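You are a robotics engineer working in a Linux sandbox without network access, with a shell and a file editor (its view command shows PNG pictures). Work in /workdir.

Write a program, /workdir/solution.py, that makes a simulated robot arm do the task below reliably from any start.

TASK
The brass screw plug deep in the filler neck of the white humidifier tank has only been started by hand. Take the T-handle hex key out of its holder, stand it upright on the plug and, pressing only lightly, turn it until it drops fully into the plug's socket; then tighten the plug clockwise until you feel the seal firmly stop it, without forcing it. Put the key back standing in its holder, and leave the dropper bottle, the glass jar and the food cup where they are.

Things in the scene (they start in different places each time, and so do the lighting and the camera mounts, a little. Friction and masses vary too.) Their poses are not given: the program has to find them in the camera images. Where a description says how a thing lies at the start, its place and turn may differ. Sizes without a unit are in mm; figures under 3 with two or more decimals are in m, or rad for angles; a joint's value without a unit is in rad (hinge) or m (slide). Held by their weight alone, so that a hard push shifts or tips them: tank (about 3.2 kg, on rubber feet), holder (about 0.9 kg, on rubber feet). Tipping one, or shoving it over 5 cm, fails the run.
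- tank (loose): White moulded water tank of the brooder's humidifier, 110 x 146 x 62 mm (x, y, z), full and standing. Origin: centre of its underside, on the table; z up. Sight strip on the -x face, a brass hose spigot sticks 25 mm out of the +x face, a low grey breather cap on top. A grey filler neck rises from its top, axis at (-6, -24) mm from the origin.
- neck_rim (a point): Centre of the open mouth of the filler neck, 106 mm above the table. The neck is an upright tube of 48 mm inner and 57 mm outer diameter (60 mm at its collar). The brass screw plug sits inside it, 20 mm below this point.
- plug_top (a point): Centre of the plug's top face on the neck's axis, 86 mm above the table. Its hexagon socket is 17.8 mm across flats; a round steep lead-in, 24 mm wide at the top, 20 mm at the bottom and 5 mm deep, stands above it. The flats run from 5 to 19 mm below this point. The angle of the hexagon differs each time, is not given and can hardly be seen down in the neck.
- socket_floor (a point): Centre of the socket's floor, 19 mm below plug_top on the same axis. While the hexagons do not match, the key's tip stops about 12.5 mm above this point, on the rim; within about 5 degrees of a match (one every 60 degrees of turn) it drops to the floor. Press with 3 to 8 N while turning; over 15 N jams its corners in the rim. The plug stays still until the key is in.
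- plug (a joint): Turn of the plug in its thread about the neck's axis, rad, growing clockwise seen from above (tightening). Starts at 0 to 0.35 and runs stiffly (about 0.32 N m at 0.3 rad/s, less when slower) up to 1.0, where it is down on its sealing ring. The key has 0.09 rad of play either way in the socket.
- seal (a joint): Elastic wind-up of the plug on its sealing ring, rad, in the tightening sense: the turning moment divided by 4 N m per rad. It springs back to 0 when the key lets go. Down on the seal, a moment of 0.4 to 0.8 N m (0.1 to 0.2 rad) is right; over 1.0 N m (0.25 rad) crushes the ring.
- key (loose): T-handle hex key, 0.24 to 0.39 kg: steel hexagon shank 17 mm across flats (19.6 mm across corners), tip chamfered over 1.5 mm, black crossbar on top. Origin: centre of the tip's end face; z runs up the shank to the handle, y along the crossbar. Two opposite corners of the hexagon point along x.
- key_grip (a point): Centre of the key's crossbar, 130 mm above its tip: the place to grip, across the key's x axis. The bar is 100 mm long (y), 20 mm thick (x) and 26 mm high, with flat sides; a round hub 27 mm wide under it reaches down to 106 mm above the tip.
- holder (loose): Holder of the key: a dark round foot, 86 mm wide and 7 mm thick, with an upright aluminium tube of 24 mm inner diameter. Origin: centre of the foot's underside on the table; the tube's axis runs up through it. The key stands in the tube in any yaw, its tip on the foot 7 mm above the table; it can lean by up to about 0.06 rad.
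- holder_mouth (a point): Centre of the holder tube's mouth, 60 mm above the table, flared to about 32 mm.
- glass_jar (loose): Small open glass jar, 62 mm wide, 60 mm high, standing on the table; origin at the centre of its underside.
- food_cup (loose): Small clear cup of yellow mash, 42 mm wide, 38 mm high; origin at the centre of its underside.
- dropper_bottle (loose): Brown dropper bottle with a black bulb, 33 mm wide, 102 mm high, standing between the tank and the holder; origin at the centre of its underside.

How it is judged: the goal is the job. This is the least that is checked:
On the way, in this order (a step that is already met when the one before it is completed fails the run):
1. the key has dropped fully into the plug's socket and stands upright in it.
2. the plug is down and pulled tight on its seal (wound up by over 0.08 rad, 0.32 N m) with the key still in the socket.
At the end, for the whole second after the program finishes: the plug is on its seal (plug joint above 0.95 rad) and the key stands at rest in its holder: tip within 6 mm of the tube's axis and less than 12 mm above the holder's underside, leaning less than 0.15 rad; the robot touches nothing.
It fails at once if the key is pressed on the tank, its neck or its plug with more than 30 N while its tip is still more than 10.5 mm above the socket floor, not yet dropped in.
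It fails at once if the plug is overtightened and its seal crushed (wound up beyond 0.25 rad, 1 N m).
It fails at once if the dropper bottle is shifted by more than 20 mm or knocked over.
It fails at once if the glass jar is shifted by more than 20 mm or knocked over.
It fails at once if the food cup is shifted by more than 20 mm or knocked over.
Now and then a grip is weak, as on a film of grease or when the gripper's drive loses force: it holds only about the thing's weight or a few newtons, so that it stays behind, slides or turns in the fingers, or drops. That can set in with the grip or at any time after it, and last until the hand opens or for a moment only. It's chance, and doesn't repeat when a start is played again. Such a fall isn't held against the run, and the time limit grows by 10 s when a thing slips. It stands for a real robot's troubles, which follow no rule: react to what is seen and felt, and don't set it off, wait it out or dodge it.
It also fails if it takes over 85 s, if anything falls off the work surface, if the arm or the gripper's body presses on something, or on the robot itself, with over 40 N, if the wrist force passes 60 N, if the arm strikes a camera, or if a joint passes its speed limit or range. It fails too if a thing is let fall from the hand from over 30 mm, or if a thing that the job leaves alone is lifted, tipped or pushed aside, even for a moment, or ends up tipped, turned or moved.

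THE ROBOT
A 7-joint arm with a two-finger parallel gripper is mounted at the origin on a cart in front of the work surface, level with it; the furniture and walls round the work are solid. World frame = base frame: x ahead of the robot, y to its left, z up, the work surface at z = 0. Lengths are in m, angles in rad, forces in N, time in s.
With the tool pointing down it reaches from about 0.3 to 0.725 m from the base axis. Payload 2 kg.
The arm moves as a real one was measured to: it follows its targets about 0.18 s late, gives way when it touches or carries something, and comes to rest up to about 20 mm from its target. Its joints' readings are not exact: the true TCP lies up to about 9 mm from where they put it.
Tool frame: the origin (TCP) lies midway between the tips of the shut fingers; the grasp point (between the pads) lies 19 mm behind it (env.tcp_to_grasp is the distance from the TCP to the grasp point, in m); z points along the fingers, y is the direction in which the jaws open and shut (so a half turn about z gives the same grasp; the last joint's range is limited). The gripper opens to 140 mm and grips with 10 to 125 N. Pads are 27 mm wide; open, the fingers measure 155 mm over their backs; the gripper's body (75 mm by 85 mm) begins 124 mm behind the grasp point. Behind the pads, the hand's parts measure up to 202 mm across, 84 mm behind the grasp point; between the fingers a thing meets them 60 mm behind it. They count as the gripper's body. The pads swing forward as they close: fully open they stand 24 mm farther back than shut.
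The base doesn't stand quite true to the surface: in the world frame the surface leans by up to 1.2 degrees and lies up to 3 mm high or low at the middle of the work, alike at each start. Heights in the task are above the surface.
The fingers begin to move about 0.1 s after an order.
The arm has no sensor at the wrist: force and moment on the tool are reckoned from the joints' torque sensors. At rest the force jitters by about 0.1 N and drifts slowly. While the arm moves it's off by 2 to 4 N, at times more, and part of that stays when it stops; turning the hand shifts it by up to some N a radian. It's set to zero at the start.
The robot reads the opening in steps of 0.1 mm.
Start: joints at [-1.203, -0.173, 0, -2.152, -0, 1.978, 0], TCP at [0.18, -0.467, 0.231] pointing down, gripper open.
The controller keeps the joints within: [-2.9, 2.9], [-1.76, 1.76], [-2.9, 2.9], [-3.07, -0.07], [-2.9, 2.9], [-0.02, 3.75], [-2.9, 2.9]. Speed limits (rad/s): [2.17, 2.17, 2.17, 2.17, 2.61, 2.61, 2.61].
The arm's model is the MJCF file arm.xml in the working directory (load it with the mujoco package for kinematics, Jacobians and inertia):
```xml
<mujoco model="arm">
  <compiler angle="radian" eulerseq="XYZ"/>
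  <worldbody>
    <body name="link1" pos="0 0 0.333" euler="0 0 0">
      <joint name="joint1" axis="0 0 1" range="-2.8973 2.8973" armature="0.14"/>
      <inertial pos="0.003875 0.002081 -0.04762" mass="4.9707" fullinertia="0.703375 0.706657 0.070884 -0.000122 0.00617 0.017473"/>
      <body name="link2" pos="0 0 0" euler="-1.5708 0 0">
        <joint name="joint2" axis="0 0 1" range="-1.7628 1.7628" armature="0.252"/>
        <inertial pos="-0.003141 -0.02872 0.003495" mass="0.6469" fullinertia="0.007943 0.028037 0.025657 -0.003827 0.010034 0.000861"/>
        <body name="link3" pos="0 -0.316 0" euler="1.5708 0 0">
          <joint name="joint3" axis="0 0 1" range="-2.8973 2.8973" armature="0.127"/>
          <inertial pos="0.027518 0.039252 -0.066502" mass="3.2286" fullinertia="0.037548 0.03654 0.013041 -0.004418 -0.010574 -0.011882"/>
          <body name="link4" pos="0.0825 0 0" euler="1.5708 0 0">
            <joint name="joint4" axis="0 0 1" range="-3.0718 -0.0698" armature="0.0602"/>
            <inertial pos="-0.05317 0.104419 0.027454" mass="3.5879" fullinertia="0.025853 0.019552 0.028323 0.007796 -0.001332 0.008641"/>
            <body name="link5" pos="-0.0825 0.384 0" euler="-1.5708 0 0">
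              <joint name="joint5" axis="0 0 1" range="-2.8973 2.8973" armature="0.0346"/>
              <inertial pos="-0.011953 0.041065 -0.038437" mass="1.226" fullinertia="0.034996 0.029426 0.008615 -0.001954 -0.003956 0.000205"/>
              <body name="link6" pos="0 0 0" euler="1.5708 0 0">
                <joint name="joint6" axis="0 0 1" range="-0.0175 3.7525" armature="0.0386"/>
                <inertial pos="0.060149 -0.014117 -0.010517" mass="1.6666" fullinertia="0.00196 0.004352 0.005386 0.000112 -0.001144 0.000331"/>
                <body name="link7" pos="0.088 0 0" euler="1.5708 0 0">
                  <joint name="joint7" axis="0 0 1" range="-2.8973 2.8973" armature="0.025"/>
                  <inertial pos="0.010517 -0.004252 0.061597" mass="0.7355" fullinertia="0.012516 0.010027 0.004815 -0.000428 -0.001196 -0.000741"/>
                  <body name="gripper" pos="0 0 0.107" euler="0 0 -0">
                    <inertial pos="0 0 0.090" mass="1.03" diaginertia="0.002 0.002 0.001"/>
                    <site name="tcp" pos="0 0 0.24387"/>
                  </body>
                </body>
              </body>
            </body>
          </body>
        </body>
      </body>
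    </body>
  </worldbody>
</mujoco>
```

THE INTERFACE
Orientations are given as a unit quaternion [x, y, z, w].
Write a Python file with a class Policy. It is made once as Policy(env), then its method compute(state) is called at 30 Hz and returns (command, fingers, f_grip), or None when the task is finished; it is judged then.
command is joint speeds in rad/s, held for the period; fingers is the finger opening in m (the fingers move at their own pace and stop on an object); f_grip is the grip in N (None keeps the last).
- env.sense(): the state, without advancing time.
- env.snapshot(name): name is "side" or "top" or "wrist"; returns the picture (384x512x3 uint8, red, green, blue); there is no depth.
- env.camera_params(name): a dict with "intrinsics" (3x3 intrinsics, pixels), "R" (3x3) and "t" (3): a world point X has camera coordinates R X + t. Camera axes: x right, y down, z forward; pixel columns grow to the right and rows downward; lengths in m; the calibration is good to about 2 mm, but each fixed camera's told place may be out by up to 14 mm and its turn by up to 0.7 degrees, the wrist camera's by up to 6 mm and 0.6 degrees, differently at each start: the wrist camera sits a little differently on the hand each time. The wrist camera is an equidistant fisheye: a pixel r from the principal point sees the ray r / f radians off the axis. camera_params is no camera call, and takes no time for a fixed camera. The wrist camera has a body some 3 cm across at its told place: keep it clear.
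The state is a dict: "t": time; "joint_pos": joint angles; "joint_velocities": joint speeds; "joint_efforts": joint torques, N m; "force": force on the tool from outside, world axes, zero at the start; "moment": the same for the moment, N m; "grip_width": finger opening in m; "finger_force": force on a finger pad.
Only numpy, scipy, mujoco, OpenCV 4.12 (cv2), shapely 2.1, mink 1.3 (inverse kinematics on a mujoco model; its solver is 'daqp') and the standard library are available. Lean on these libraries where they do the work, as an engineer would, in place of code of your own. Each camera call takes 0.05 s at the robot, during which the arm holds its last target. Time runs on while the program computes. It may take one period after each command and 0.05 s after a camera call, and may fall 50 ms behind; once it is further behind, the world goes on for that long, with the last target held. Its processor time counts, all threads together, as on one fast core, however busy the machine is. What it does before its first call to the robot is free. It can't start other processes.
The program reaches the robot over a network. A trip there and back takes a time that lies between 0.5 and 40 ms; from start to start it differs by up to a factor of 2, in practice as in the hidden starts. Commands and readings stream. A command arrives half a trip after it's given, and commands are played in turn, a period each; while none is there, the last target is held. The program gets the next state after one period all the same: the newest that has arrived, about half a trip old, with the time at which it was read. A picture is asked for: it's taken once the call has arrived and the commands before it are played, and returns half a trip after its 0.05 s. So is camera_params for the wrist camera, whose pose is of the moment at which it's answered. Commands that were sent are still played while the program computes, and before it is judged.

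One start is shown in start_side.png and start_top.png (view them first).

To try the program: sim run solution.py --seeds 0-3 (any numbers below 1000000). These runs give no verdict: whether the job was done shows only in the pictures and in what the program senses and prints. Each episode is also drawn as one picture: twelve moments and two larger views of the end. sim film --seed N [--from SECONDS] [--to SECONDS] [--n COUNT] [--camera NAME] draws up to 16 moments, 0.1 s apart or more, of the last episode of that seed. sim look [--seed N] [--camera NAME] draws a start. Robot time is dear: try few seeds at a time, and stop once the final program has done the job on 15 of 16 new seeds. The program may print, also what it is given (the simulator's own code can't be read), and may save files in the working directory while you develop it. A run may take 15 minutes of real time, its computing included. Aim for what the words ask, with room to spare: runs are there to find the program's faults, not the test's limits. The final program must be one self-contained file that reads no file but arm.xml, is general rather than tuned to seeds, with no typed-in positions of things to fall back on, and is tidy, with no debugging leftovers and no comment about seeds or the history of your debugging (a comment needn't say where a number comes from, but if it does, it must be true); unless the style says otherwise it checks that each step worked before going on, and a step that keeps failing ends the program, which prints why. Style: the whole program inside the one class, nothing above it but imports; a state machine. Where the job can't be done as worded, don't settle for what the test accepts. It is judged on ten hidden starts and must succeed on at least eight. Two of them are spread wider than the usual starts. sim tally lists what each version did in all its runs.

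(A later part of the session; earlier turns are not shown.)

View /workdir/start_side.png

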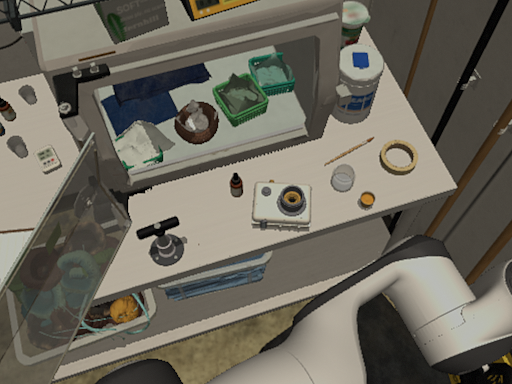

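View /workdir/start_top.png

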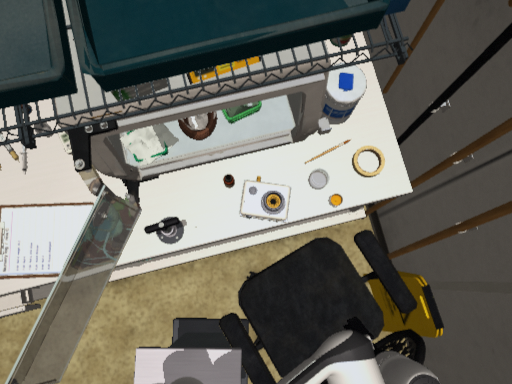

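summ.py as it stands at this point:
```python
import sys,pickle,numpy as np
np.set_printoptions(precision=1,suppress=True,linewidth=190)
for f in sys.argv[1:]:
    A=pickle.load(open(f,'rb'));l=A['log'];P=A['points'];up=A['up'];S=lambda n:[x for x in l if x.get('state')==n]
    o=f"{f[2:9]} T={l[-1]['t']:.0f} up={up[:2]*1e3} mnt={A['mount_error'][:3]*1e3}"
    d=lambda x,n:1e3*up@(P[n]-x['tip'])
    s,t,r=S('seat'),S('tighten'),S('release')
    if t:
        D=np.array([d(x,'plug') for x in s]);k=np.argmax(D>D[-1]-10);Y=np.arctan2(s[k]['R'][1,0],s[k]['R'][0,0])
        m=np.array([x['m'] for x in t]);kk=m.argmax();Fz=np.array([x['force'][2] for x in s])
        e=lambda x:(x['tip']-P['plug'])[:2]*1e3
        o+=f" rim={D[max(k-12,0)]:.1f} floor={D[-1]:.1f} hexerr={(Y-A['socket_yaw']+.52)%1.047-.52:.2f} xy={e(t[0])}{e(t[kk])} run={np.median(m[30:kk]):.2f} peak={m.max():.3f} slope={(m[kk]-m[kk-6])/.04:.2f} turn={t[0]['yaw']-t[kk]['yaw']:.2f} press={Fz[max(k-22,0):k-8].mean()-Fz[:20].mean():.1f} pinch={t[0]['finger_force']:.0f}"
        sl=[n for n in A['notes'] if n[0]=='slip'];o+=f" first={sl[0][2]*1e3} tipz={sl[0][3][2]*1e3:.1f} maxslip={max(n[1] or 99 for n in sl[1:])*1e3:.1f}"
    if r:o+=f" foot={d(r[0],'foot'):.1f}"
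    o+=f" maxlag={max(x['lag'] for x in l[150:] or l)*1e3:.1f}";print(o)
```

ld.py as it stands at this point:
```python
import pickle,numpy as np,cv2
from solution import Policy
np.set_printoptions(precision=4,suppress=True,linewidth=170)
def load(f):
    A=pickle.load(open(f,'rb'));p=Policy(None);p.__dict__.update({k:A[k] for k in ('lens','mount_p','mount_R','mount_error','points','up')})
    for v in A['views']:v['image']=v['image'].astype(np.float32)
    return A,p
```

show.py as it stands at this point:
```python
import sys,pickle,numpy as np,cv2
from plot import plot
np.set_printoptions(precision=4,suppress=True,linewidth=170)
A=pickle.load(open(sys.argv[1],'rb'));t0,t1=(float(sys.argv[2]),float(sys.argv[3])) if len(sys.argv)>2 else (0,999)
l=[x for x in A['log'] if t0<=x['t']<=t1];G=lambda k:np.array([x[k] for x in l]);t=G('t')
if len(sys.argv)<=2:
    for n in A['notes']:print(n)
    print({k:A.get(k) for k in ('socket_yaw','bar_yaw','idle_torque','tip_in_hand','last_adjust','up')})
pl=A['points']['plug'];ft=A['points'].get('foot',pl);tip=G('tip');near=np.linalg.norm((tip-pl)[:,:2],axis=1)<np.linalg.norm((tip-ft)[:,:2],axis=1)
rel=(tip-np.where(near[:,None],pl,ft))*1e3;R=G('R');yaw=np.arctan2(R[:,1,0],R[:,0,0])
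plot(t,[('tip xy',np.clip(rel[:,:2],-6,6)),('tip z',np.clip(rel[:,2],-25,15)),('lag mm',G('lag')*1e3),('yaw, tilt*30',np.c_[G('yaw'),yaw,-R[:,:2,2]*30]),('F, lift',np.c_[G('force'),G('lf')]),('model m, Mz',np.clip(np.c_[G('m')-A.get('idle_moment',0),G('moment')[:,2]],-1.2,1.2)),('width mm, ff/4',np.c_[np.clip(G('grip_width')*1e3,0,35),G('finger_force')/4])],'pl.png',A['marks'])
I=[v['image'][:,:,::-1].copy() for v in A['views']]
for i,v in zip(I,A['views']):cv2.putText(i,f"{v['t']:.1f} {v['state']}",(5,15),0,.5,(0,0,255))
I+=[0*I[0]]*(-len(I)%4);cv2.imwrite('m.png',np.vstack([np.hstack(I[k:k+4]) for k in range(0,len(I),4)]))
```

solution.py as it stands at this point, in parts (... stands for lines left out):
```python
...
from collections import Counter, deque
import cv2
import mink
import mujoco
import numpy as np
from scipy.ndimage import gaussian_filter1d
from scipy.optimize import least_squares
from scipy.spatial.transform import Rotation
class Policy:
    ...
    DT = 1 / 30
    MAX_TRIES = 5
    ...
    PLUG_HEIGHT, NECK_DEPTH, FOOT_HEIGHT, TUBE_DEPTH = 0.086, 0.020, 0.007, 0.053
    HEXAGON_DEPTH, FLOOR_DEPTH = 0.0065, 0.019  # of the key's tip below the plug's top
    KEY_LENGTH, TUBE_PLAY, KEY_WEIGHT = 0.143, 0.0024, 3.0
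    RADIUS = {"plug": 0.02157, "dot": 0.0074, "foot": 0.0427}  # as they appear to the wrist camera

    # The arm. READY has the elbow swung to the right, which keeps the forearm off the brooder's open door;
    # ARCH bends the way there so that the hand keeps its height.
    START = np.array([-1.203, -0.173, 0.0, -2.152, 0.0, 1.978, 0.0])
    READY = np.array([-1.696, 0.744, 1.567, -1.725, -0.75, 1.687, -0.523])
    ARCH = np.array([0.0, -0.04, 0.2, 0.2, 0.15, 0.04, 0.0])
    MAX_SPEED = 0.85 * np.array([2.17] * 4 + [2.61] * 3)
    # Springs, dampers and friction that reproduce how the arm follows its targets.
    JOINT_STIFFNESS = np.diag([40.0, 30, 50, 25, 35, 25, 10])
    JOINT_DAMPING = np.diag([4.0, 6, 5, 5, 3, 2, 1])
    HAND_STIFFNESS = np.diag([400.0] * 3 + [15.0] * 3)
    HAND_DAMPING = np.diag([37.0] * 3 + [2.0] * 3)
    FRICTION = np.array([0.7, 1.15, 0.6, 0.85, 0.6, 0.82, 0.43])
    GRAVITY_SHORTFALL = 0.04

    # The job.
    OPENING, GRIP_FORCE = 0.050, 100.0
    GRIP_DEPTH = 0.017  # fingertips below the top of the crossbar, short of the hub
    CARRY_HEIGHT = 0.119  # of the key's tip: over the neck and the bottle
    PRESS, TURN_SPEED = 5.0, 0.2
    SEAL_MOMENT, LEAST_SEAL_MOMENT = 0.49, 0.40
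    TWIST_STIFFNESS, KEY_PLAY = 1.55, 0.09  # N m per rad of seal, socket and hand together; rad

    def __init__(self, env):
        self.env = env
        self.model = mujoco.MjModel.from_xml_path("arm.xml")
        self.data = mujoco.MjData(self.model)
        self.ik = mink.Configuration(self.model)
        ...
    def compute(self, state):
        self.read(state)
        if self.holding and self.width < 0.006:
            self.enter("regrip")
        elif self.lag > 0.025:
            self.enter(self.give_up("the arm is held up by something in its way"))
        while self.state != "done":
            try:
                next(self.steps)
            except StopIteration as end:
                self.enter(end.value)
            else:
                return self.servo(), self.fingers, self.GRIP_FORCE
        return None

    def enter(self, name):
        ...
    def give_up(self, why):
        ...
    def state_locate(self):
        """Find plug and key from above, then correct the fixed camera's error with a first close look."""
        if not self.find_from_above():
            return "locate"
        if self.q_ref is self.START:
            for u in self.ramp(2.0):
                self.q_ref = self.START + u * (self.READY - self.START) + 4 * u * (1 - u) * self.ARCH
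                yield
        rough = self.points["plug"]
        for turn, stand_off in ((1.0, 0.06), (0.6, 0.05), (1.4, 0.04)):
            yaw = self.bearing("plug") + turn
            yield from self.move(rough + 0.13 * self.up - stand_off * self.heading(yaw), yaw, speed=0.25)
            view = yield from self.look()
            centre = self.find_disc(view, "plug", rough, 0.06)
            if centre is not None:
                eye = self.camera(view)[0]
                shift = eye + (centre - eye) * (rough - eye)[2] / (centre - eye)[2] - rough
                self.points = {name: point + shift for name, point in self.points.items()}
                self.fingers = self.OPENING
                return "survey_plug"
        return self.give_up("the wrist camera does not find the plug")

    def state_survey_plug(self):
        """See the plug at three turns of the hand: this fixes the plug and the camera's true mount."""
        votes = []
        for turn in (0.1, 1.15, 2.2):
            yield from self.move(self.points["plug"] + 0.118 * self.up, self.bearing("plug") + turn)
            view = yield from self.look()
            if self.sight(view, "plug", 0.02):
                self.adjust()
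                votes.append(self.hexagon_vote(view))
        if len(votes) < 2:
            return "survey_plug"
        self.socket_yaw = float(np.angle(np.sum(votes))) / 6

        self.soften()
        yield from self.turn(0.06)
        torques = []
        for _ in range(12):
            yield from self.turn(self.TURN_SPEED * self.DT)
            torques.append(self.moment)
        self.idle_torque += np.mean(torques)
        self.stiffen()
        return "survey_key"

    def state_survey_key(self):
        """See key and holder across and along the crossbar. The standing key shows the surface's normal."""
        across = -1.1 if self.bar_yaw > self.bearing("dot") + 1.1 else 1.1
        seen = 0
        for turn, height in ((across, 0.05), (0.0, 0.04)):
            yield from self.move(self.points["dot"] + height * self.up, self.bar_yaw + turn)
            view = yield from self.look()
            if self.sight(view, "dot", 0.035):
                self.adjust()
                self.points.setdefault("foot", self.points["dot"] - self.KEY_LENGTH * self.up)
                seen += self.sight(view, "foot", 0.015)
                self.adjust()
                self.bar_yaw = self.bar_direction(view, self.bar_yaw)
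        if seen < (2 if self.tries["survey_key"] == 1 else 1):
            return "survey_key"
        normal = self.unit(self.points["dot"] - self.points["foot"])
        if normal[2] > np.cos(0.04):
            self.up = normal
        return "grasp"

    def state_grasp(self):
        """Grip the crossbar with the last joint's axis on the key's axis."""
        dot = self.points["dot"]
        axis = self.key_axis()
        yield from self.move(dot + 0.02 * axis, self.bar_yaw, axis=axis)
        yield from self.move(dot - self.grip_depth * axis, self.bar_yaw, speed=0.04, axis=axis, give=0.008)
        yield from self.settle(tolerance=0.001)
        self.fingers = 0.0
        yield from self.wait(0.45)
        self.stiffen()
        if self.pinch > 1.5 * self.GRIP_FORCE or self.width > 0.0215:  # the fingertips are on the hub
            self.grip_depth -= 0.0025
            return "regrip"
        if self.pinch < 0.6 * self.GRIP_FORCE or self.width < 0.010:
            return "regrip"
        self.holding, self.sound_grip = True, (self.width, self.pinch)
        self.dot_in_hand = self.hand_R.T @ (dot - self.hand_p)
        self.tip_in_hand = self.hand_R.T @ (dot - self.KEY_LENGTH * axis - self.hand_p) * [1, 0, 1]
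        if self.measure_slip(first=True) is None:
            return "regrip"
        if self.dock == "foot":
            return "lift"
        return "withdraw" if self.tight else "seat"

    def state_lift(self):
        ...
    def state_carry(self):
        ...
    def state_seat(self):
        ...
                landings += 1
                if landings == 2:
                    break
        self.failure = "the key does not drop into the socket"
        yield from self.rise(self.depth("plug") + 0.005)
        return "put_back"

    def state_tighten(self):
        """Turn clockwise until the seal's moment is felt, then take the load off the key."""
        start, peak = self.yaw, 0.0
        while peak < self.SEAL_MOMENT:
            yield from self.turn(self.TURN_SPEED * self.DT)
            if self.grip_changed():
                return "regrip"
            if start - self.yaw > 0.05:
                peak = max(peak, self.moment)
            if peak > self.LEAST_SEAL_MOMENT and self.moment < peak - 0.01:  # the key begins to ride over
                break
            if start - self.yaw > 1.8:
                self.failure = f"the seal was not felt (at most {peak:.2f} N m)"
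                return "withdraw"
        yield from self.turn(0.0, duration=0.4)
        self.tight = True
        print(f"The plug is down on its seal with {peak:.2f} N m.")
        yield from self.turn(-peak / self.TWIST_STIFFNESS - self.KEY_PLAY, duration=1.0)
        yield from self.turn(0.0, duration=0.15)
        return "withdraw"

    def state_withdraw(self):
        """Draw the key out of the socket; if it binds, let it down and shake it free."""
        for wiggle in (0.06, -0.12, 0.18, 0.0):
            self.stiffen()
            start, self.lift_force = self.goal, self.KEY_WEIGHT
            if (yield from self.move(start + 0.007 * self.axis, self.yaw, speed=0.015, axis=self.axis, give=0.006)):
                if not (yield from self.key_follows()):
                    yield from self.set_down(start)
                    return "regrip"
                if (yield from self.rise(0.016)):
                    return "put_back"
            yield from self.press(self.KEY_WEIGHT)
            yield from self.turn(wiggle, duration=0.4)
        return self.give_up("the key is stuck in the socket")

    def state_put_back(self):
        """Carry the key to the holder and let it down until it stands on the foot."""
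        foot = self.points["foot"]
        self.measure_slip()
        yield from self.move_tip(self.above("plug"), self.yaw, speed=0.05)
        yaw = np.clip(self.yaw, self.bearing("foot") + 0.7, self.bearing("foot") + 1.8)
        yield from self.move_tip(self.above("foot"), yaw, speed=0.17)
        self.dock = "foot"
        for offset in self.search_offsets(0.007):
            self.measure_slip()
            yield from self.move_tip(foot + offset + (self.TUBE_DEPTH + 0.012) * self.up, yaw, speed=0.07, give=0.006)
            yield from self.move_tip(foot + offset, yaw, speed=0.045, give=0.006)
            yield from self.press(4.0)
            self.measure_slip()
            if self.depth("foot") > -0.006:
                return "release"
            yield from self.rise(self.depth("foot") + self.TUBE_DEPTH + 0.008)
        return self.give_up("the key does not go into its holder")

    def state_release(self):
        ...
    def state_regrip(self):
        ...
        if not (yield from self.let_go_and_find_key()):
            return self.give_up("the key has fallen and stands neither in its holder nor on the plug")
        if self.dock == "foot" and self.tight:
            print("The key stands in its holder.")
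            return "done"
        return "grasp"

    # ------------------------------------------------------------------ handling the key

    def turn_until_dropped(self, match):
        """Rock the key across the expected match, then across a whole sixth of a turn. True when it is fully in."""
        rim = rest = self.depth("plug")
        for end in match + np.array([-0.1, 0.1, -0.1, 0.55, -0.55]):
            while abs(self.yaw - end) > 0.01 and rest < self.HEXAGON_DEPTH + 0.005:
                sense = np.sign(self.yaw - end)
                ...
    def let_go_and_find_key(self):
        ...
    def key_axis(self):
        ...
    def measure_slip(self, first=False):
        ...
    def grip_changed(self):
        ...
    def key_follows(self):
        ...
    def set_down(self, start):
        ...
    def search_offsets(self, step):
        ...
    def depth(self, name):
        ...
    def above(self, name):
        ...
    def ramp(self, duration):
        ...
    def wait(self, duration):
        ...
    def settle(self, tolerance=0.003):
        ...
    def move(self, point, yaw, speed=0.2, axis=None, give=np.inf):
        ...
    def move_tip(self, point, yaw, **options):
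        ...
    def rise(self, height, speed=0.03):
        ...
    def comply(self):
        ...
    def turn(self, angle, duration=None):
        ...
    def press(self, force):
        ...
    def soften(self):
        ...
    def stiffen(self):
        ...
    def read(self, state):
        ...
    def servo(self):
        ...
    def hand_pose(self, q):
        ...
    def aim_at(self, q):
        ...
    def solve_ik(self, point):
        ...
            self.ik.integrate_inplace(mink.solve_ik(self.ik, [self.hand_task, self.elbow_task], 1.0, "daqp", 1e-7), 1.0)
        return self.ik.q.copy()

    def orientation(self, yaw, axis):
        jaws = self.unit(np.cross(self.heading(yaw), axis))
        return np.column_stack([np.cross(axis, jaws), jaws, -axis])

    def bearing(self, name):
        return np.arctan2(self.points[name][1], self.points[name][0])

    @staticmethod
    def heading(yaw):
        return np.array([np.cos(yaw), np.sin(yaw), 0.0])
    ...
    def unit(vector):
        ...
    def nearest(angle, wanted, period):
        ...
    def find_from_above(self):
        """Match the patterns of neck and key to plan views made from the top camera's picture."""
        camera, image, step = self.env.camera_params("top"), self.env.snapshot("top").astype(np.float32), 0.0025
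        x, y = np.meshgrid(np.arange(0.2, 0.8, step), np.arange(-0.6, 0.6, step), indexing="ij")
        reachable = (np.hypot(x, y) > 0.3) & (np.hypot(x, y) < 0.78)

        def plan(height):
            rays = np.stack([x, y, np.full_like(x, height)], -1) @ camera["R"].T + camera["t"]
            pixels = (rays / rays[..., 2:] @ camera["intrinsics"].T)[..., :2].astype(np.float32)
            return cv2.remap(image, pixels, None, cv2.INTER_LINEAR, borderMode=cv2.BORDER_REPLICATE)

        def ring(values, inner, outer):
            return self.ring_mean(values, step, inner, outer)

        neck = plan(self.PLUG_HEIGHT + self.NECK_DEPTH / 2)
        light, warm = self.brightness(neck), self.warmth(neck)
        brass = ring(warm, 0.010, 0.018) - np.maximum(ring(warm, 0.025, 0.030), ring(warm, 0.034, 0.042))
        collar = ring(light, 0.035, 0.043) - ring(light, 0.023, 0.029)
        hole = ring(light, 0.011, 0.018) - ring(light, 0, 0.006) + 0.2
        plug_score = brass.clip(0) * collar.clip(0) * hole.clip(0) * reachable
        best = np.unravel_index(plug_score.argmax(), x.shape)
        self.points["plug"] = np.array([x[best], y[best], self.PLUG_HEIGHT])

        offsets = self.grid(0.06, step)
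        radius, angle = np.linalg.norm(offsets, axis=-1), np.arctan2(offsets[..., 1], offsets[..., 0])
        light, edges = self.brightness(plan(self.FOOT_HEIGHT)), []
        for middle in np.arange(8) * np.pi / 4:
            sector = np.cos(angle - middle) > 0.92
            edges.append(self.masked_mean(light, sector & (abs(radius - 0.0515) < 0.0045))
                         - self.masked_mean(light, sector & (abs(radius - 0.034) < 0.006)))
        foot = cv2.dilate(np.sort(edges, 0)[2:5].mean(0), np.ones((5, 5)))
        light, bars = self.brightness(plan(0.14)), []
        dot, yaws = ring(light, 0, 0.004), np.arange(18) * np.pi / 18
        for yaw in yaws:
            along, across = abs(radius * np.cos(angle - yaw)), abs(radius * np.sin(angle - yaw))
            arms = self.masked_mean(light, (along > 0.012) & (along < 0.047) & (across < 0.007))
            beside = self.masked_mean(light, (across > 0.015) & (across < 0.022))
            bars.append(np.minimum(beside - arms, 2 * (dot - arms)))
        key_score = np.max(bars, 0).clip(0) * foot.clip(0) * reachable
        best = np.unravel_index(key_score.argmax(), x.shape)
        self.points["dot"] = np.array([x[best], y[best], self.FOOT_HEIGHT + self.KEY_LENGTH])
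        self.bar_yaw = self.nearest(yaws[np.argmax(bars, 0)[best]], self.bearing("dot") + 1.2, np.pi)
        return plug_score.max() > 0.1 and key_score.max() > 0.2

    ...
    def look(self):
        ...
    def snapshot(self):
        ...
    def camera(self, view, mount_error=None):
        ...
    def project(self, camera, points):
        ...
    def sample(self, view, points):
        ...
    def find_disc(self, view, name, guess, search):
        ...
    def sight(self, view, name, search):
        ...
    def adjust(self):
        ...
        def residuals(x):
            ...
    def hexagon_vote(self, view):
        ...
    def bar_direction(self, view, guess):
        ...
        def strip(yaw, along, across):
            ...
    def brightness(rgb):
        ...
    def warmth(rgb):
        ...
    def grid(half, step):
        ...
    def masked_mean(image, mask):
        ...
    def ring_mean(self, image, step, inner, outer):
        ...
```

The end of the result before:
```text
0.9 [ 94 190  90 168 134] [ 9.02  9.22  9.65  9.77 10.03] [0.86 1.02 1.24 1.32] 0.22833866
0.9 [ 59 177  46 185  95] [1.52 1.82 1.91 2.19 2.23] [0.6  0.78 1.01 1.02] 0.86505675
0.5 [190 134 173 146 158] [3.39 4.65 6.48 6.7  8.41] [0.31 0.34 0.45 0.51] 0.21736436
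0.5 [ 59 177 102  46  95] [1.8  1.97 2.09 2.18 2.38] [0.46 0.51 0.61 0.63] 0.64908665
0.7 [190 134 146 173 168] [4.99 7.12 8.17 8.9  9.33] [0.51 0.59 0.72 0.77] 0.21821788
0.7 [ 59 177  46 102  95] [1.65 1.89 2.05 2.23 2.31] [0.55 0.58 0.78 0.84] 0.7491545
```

```bash
cd /workdir; python - <<'E'
s=open('solution.py').read()
def rep(a,b):
    global s
    assert s.count(a)==1,(s.count(a),a); s=s.replace(a,b)
rep('''        light, warm = self.brightness(neck), self.warmth(neck)
''','''        neck -= 0.8 * cv2.blur(cv2.erode(neck.min(-1), np.ones((31, 31))), (9, 9))[..., None]  # glare
        light, warm = self.brightness(neck), self.warmth(neck)
''')
rep('''        key_score = np.max(bars, 0).clip(0) * foot.clip(0) * reachable
''','''        beside_neck = np.hypot(x - x[best], y - y[best]) > 0.07
        key_score = np.max(bars, 0).clip(0) * foot.clip(0) * reachable * beside_neck
''')
rep('self.bearing("dot") + 1.2, np.pi)','self.bearing("dot") + 1.45, np.pi)')
rep("plug_score.max() > 0.1 and key_score.max() > 0.2","plug_score.max() > 0.15 and key_score.max() > 0.15")
rep('''                self.fingers = self.OPENING
                return "survey_plug"''','''                self.fingers = 0.8 * self.OPENING
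                return "survey_plug"''')
rep("for turn in (0.1, 1.15, 2.2):","for turn in (0.25, 1.15, 2.05):")
rep('''        seen = 0
        for turn, height in ((across, 0.05), (0.0, 0.04)):
            yield from self.move(self.points["dot"] + height * self.up, self.bar_yaw + turn)
''','''        self.fingers, seen = self.OPENING, 0
        for turn, height in ((across, 0.05), (0.0, 0.04)):
            yield from self.move(self.points["dot"] + height * self.up, self.clear_yaw("dot", self.bar_yaw + turn))
''')
rep('''        """Grip the crossbar with the last joint's axis on the key's axis."""
        dot = self.points["dot"]
        axis = self.key_axis()
        yield from self.move(dot + 0.02 * axis, self.bar_yaw, axis=axis)
        yield from self.move(dot - self.grip_depth * axis, self.bar_yaw, speed=0.04, axis=axis, give=0.008)
''','''        """Grip the crossbar with the last joint's axis on the key's axis."""
        dot, axis, yaw = self.points["dot"], self.key_axis(), self.bar_yaw
        if self.dock == "foot":  # the key turns freely in its holder, so the closing pads can square it
            yaw = np.clip(self.clear_yaw("foot", yaw), yaw - 0.4, yaw + 0.4)
        yield from self.move(dot + 0.02 * axis, yaw, axis=axis)
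        yield from self.move(dot - self.grip_depth * axis, yaw, speed=0.04, axis=axis, give=0.008)
''')
rep('''        yaw = np.clip(self.yaw, self.bearing("foot") + 0.7, self.bearing("foot") + 1.8)
''','''        yaw = self.clear_yaw("foot", max(self.yaw, self.bearing("foot") + 0.7))
''')
rep('''    def bearing(self, name):''','''    def clear_yaw(self, name, yaw):
        """On the left, where the door is, keep the open hand edge-on to it."""
        return np.clip(yaw, *self.EDGE_ON_YAWS) if self.bearing(name) > 0 else yaw

    def bearing(self, name):''')
rep('''    MAX_SPEED =''','''    EDGE_ON_YAWS = (1.1, 1.7)
    MAX_SPEED =''')
rep('''        elif self.lag > 0.025:
            self.enter(self.give_up("the arm is held up by something in its way"))
''','''        elif self.lag > 0.012 + 0.03 * np.linalg.norm(self.tip_jacobian @ self.q_speed) and self.state != "blocked":
            self.enter("blocked")
''')
rep('''    # ------------------------------------------------------------------ handling the key
''','''    def state_blocked(self):
        self.stiffen()
        yield from self.wait(0.2)
        return self.give_up("something is in the arm's way")

    # ------------------------------------------------------------------ handling the key
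''')
a=s.index('    def state_tighten(');b=s.index('    def state_withdraw(')
s=s[:a]+'''    def state_tighten(self):
        """Turn clockwise until the seal's moment is felt, then take the load off the key."""
        start, peak, wind_up = self.yaw, 0.0, 0.0
        while peak < self.SEAL_MOMENT and start - self.yaw < 1.8:
            yield from self.turn(self.TURN_SPEED * self.DT)
            if self.grip_changed():
                return "regrip"
            if start - self.yaw < 0.05:
                continue
            peak = max(peak, self.moment)
            if self.moment > self.THREAD_MOMENT:
                wind_up += self.TURN_SPEED * self.DT
            if peak > self.THREAD_MOMENT + 0.04 and self.moment < peak - 0.005:  # the key begins to ride over
                break
        yield from self.turn(0.0, duration=0.4)
        self.tight = peak > self.THREAD_MOMENT + 0.04 and wind_up > 0.05  # a seal gives, an obstacle does not
        self.failure = None if self.tight else "the seal was not felt"
        print(f"{'The plug is on its seal' if self.tight else 'No seal felt'}: {peak:.2f} N m.")
        yield from self.turn(-peak / self.TWIST_STIFFNESS - self.KEY_PLAY, duration=1.0)
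        yield from self.turn(0.0, duration=0.15)
        self.socket_yaw = self.yaw
        return "withdraw"

'''+s[b:]
rep("    SEAL_MOMENT, LEAST_SEAL_MOMENT = 0.49, 0.40\n","    THREAD_MOMENT, SEAL_MOMENT = 0.33, 0.49  # N m: more than the thread alone takes; firmly on the seal\n")
open('solution.py','w').write(s)
E
python mkdev.py && sim run dev.py --seeds 87,190,175,149;  python summ.py $(ls -t d/r*.pkl | head -4)
```

```text
seed 87: ran (22.47 s, 0.57 s of it while the program computed)
  peaks (forces smoothed over 0.04 s; joint_speed as a share of its limit): {'wrist_N': 17.44, 'joint_speed': 0.73}
  printed:
    The grip is not sound; taking the key anew.
    Stopped in state 'blocked': something is in the arm's way.
    /workdir/d/r237865_5133.pkl [(0, 'locate'), (3.8, 'survey_plug'), (8.2, 'survey_key'), (12.5, 'grasp'), (14.8, 'regrip'), (16.2, 'grasp'), (19.3, 'lift'), (21.0, 'blocked'), (21.2, 'done')]
    {'plug': array([ 0.628 , -0.3281,  0.0844]), 'dot': array([0.5897, 0.0914, 0.144 ]), 'foot': array([0.5978, 0.0864, 0.0004])} [-0.0025 -0.0013 -0.0015  0.0004 -0.0029 -0.0014] [0.0015 0.0204 0.9998]
seed 190: ran (47.93 s, 0.57 s of it while the program computed)
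  peaks (forces smoothed over 0.04 s; joint_speed as a share of its limit): {'wrist_N': 7.45, 'joint_speed': 0.73}
  printed:
    The grip is not sound; taking the key anew.
    The grip is not sound; taking the key anew.
    The plug is on its seal: 0.46 N m.
    The key stands in its holder.
    /workdir/d/r238695_5135.pkl [(0, 'locate'), (5.0, 'survey_plug'), (9.9, 'survey_key'), (13.2, 'grasp'), (15.5, 'regrip'), (16.9, 'grasp'), (18.9, 'lift'), (19.4, 'regrip'), (21.0, 'grasp'), (23.1, 'lift'), (25.1, 'carry'), (26.9, 'seat'), (30.9, 'tighten'), (38.5, 'withdraw'), (39.7, 'put_back'), (45.0, 'release'), (46.5, 'done')]
    {'plug': array([ 0.5747, -0.0582,  0.0803]), 'dot': array([ 0.6639, -0.2595,  0.1481]), 'foot': array([ 0.6648, -0.2642,  0.0075])} [-0.0033 -0.0022 -0.0006  0.004   0.0055 -0.0003] [0.0027 0.0331 0.9994]
seed 175: ran (44.33 s, 0.64 s of it while the program computed)
  peaks (forces smoothed over 0.04 s; joint_speed as a share of its limit): {'wrist_N': 6.76, 'joint_speed': 0.73}
  printed:
    The grip is not sound; taking the key anew.
    The plug is on its seal: 0.49 N m.
    The key stands in its holder.
    /workdir/d/r238555_5136.pkl [(0, 'locate'), (3.8, 'survey_plug'), (8.2, 'survey_key'), (12.3, 'grasp'), (14.4, 'regrip'), (15.9, 'grasp'), (17.9, 'lift'), (19.8, 'carry'), (22.4, 'seat'), (26.3, 'tighten'), (34.2, 'withdraw'), (35.4, 'put_back'), (41.4, 'release'), (42.9, 'done')]
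    {'plug': array([ 0.6286, -0.3288,  0.0843]), 'dot': array([0.584 , 0.0764, 0.146 ]), 'foot': array([0.5846, 0.0734, 0.0013])} [-0.0032  0.0026 -0.0013  0.0006  0.0026 -0.0007] [-0.0007  0.0208  0.9998]
seed 149: ran (45.87 s, 0.63 s of it while the program computed)
  peaks (forces smoothed over 0.04 s; joint_speed as a share of its limit): {'wrist_N': 4.77, 'joint_speed': 0.73}
  printed:
    The grip is not sound; taking the key anew.
    The plug is on its seal: 0.50 N m.
    The key stands in its holder.
    /workdir/d/r238599_5143.pkl [(0, 'locate'), (4.6, 'survey_plug'), (9.1, 'survey_key'), (12.6, 'grasp'), (14.9, 'lift'), (16.9, 'carry'), (18.9, 'seat'), (22.9, 'tighten'), (22.9, 'regrip'), (24.4, 'grasp'), (26.5, 'seat'), (28.5, 'tighten'), (36.5, 'withdraw'), (37.7, 'put_back'), (43.0, 'release'), (44.4, 'done')]
    {'plug': array([ 0.5848, -0.0078,  0.0856]), 'dot': array([ 0.5775, -0.2234,  0.156 ]), 'foot': array([ 0.5762, -0.2254,  0.01  ])} [-0.0004 -0.0018  0.0006  0.0005 -0.0007  0.0004] [0.0015 0.0243 0.9997]
seed 87 drawn, picture: /workdir/pics/film_18_87.png
seed 149 drawn, picture: /workdir/pics/film_18_149.png
seed 175 drawn, picture: /workdir/pics/film_18_175.png
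seed 190 drawn, picture: /workdir/pics/film_18_190.png
4 run
r238695 T=46 up=[ 2.7 33.1] mnt=[-3.3 -2.2 -0.6] rim=5.4 floor=17.4 hexerr=-0.20 xy=[-0.1 -1.3][-0.1 -1.2] run=0.28 peak=0.465 slope=0.82 turn=1.21 press=5.1 pinch=101 first=[  0.6  -0.2 -14.3] tipz=129.5 maxslip=0.5 foot=1.4 maxlag=7.2
r238599 T=44 up=[ 1.5 24.3] mnt=[-0.4 -1.8  0.6] rim=4.8 floor=15.9 hexerr=-0.16 xy=[-0.6 -0.4][-0.1 -0.2] run=0.28 peak=0.511 slope=0.92 turn=1.28 press=6.2 pinch=56 first=[  0.4  -0.  -18.8] tipz=126.4 maxslip=1.6 foot=-3.3 maxlag=3.3
r238555 T=43 up=[-0.7 20.8] mnt=[-3.2  2.6 -1.3] rim=5.1 floor=17.2 hexerr=-0.19 xy=[ 0.2 -1.5][-0.3 -0.8] run=0.28 peak=0.493 slope=0.28 turn=1.25 press=5.5 pinch=100 first=[  0.3   0.1 -16.1] tipz=129.1 maxslip=1.5 foot=-0.5 maxlag=3.0
r237865 T=21 up=[ 1.5 20.4] mnt=[-2.5 -1.3 -1.5] maxlag=18.1
```

```bash
cd /workdir; python - <<'E'
from ld import *
for f in ('d/r237865_5133.pkl','d/r238695_5135.pkl','d/r238555_5136.pkl','d/r238599_5143.pkl'):
    A,p=load(f);print(f);last=None;o=[]
    for x in A['log']:
        k=(round(x['grip_width']*1e3,1),round(x['finger_force']/4)*4)
        if k!=last and k[0]<30:o.append((round(x['t'],2),x['state'][:4],*k))
        last=k
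    print(o);print([(n[1] and round(n[1]*1e3,1),(n[2]*1e3).round(1).tolist()) for n in A['notes'] if n[0]=='slip'])
E
python show.py d/r237865_5133.pkl 10 22; sim film --seed 87 --from 14 --to 22 --n 4 --camera top
```

View /workdir/pl.png

View /workdir/pics/film_18_87.png

```text
d/r237865_5133.pkl
[(14.49, 'gras', 27.7, 0), (14.53, 'gras', 20.7, 56), (14.56, 'gras', 15.7, 208), (14.59, 'gras', 15.3, 172), (14.89, 'regr', 21.2, 8), (14.93, 'regr', 29.3, 0), (19.07, 'gras', 27.7, 0), (19.11, 'gras', 19.4, 8), (19.14, 'gras', 15.0, 100)]
[(np.float64(4.3), [0.1, 0.7, -18.3]), (np.float64(1.1), [0.1, 0.7, -18.3])]
d/r238695_5135.pkl
[(15.24, 'gras', 27.7, 0), (15.28, 'gras', 20.6, 52), (15.31, 'gras', 15.3, 160), (15.34, 'gras', 15.3, 164), (15.64, 'regr', 21.1, 12), (15.68, 'regr', 29.3, 0), (18.66, 'gras', 27.7, 0), (18.69, 'gras', 19.4, 8), (18.73, 'gras', 14.7, 100), (19.01, 'lift', 19.1, 20), (19.04, 'lift', 19.1, 16), (19.07, 'lift', 19.2, 16), (19.27, 'lift', 19.2, 12), (19.41, 'lift', 18.5, 8), (19.44, 'regr', 5.3, 0), (19.48, 'regr', 0.6, 0), (19.51, 'regr', 0.0, 0), (19.57, 'regr', 6.0, 0), (19.61, 'regr', 14.0, 0), (19.64, 'regr', 22.4, 0), (22.82, 'gras', 27.7, 0), (22.86, 'gras', 19.4, 8), (22.89, 'gras', 14.9, 100), (45.18, 'rele', 20.9, 0), (45.22, 'rele', 29.0, 0)]
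[(np.float64(1.0), [0.6, -0.2, -14.3]), (np.float64(0.3), [0.1, -0.3, -14.3]), (np.float64(0.1), [0.1, -0.3, -14.3]), (np.float64(0.5), [0.1, -0.3, -14.3]), (np.float64(0.5), [0.1, -0.3, -14.3]), (np.float64(0.0), [0.1, -0.3, -14.3]), (np.float64(0.3), [0.1, -0.3, -14.3]), (np.float64(0.3), [0.1, -0.3, -14.3]), (np.float64(0.2), [0.1, -0.3, -14.3]), (np.float64(0.2), [0.1, -0.3, -14.3])]
d/r238555_5136.pkl
[(14.16, 'gras', 27.7, 0), (14.19, 'gras', 20.6, 56), (14.22, 'gras', 15.4, 160), (14.26, 'gras', 15.4, 164), (14.29, 'gras', 15.4, 160), (14.56, 'regr', 21.2, 16), (14.59, 'regr', 29.4, 0), (17.61, 'gras', 27.7, 0), (17.64, 'gras', 19.4, 8), (17.68, 'gras', 14.9, 100), (41.59, 'rele', 20.9, 0), (41.62, 'rele', 28.9, 0)]
[(np.float64(2.4), [0.3, 0.1, -16.1]), (np.float64(1.1), [0.3, 0.1, -16.1]), (np.float64(0.9), [0.3, 0.1, -16.1]), (np.float64(0.9), [0.3, 0.1, -16.1]), (np.float64(1.2), [0.3, 0.1, -16.1]), (np.float64(1.2), [0.3, 0.1, -16.1]), (np.float64(1.5), [0.3, 0.1, -16.1]), (np.float64(1.3), [0.3, 0.1, -16.1]), (np.float64(1.2), [0.3, 0.1, -16.1])]
d/r238599_5143.pkl
[(14.65, 'gras', 27.7, 0), (14.68, 'gras', 19.4, 8), (14.72, 'gras', 14.5, 100), (19.33, 'seat', 16.2, 68), (19.37, 'seat', 16.7, 60), (19.4, 'seat', 16.8, 56), (20.93, 'seat', 16.9, 56), (23.07, 'regr', 22.8, 0), (26.25, 'gras', 27.7, 0), (26.28, 'gras', 19.4, 8), (26.32, 'gras', 14.2, 100), (43.14, 'rele', 20.2, 0), (43.17, 'rele', 28.2, 0)]
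[(np.float64(2.1), [0.4, -0.0, -18.8]), (np.float64(0.1), [0.4, -0.0, -18.8]), (np.float64(0.4), [0.4, -0.0, -18.8]), (np.float64(1.3), [0.4, -0.0, -18.8]), (np.float64(1.6), [0.4, -0.0, -18.8]), (np.float64(0.4), [-0.0, 0.0, -16.8]), (np.float64(0.5), [-0.0, 0.0, -16.8]), (np.float64(0.7), [-0.0, 0.0, -16.8]), (np.float64(0.8), [-0.0, 0.0, -16.8]), (np.float64(0.7), [-0.0, 0.0, -16.8]), (np.float64(0.8), [-0.0, 0.0, -16.8]), (np.float64(0.8), [-0.0, 0.0, -16.8])]
picture: /workdir/pics/part_4_87.png
```

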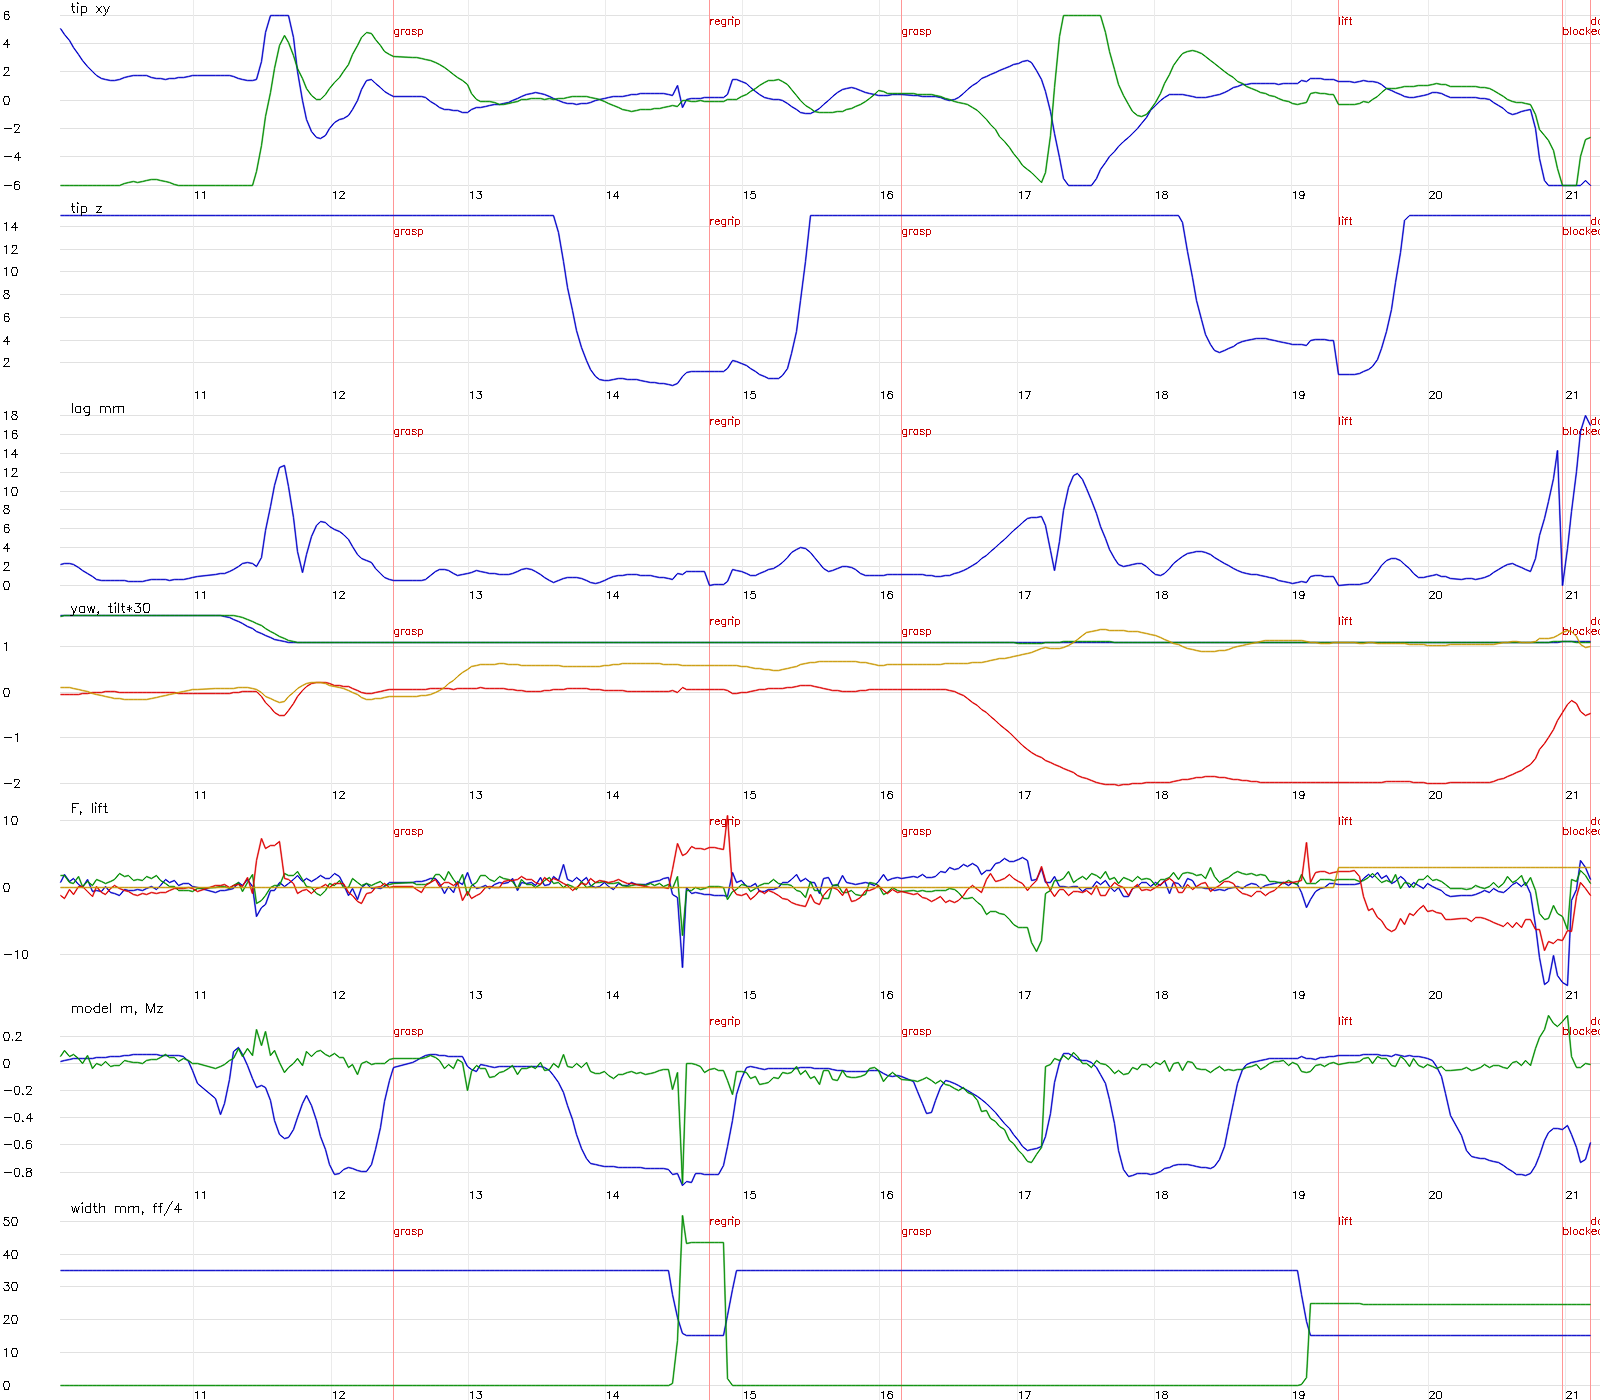

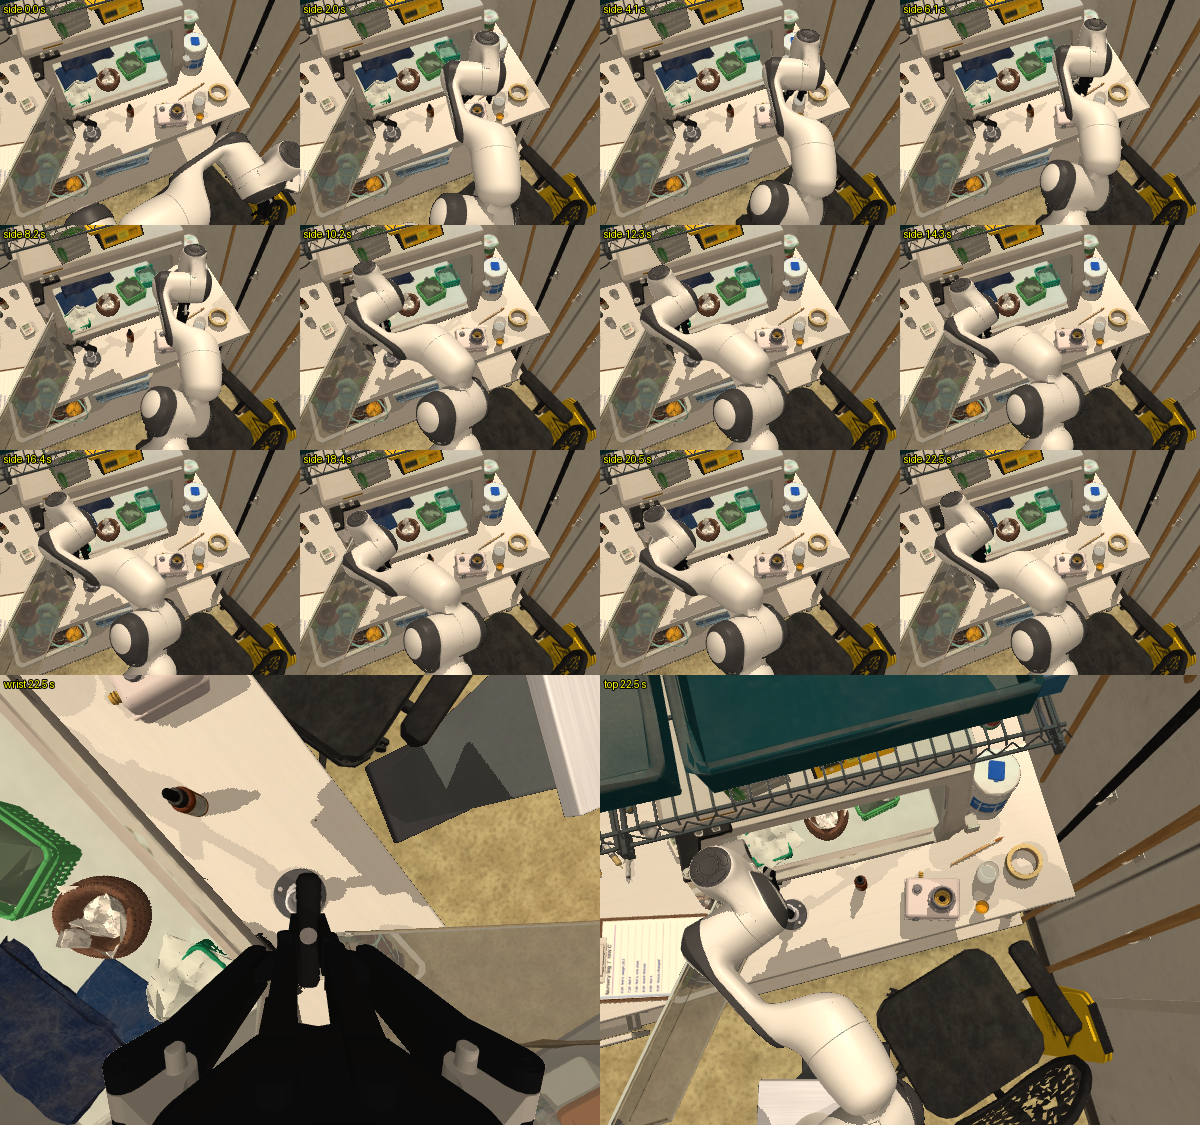

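```bash
cd /workdir; python - <<'E'
from ld import *
np.set_printoptions(precision=3)
def look(f,spans):
    A=pickle.load(open(f,'rb'));l=A['log'];t=np.array([x['t'] for x in l]);W=np.array([np.r_[x['force'],x['moment']] for x in l])
    for a,b,c,d in spans:
        w=W[(t>c)&(t<d)].mean(0)-W[(t>a)&(t<b)].mean(0);x=l[np.argmax(t>c)];o=x['p']-.223*x['R'][:,2];F,M=w[:3],w[3:]
        r=np.cross(F,M)/(F@F);u=F/np.linalg.norm(F);print(f't={c} tcp',x['p'],'axis',-x['R'][:,2],'yaw %.2f'%x['yaw'],'F',F,'M',M)
        for s in (-.06,-.09,-.12):print('    world',o+r+s*u,'hand',x['R'].T@(o+r+s*u-x['p']))
look('d/r237865_5133.pkl',[(10.5,11.3,11.46,11.66),(15.8,16.4,16.9,17.15),(20.2,20.7,20.85,21.0)])
look('d/r219386_2623.pkl',[(5,5.7,6.5,7.3),(10.3,10.9,12,12.9)])
E
sim film --seed 87 --from 11.5 --to 20.9 --n 2 --camera side;  sim film --seed 87 --from 11.5 --to 20.9 --n 2 --camera top; sim film --seed 149 --from 4.6 --to 8 --n 4 --camera top; ls -t pics | head -3
```

```text
t=11.46 tcp [0.6   0.083 0.196] axis [-0.003 -0.     1.   ] yaw 1.29 F [-0.976 -0.594  6.067] M [ 0.434 -0.088  0.057]
    world [0.622 0.159 0.369] hand [ 0.078  0.014 -0.173]
    world [0.627 0.162 0.339] hand [ 0.082  0.018 -0.143]
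    world [0.632 0.165 0.31 ] hand [ 0.085  0.023 -0.114]
t=16.9 tcp [0.597 0.087 0.173] axis [-0.027  0.025  0.999] yaw 1.10 F [ 2.212 -5.874  1.751] M [-0.38  -0.192 -0.538]
    world [0.653 0.159 0.318] hand [ 0.088  0.021 -0.144]
    world [0.643 0.186 0.309] hand [ 0.108 -0.001 -0.137]
    world [0.632 0.213 0.301] hand [ 0.127 -0.022 -0.13 ]
t=20.85 tcp [0.587 0.089 0.182] axis [-0.033  0.039  0.999] yaw 1.10 F [-12.488  -4.363  -2.974] M [-0.553  1.251  0.329]
    world [0.647 0.149 0.32 ] hand [ 0.077  0.034 -0.138]
    world [0.675 0.158 0.327] hand [ 0.098  0.055 -0.144]
    world [0.702 0.168 0.333] hand [ 0.119  0.075 -0.15 ]
t=6.5 tcp [0.542 0.114 0.202] axis [0.009 0.007 1.   ] yaw 0.33 F [ -7.727 -18.933   2.18 ] M [-3.498  2.047  1.196]
    world [0.503 0.175 0.225] hand [-0.018 -0.07  -0.023]
    world [0.514 0.203 0.222] hand [ 0.002 -0.093 -0.02 ]
    world [0.525 0.23  0.219] hand [ 0.022 -0.115 -0.017]
t=12 tcp [0.554 0.117 0.202] axis [-0.019  0.006  1.   ] yaw 2.42 F [21.853 -9.371 -6.735] M [-1.852 -5.385 -1.582]
    world [0.461 0.219 0.221] hand [ 0.136  0.013 -0.021]
    world [0.435 0.23  0.229] hand [ 0.163  0.004 -0.029]
    world [0.408 0.241 0.237] hand [ 0.19  -0.005 -0.038]
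picture: /workdir/pics/part_5_87.png
picture: /workdir/pics/part_6_87.png
picture: /workdir/pics/part_7_149.png
part_7_149.png
part_6_87.png
part_5_87.png
```

View /workdir/pics/part_5_87.png

View /workdir/pics/part_7_149.png

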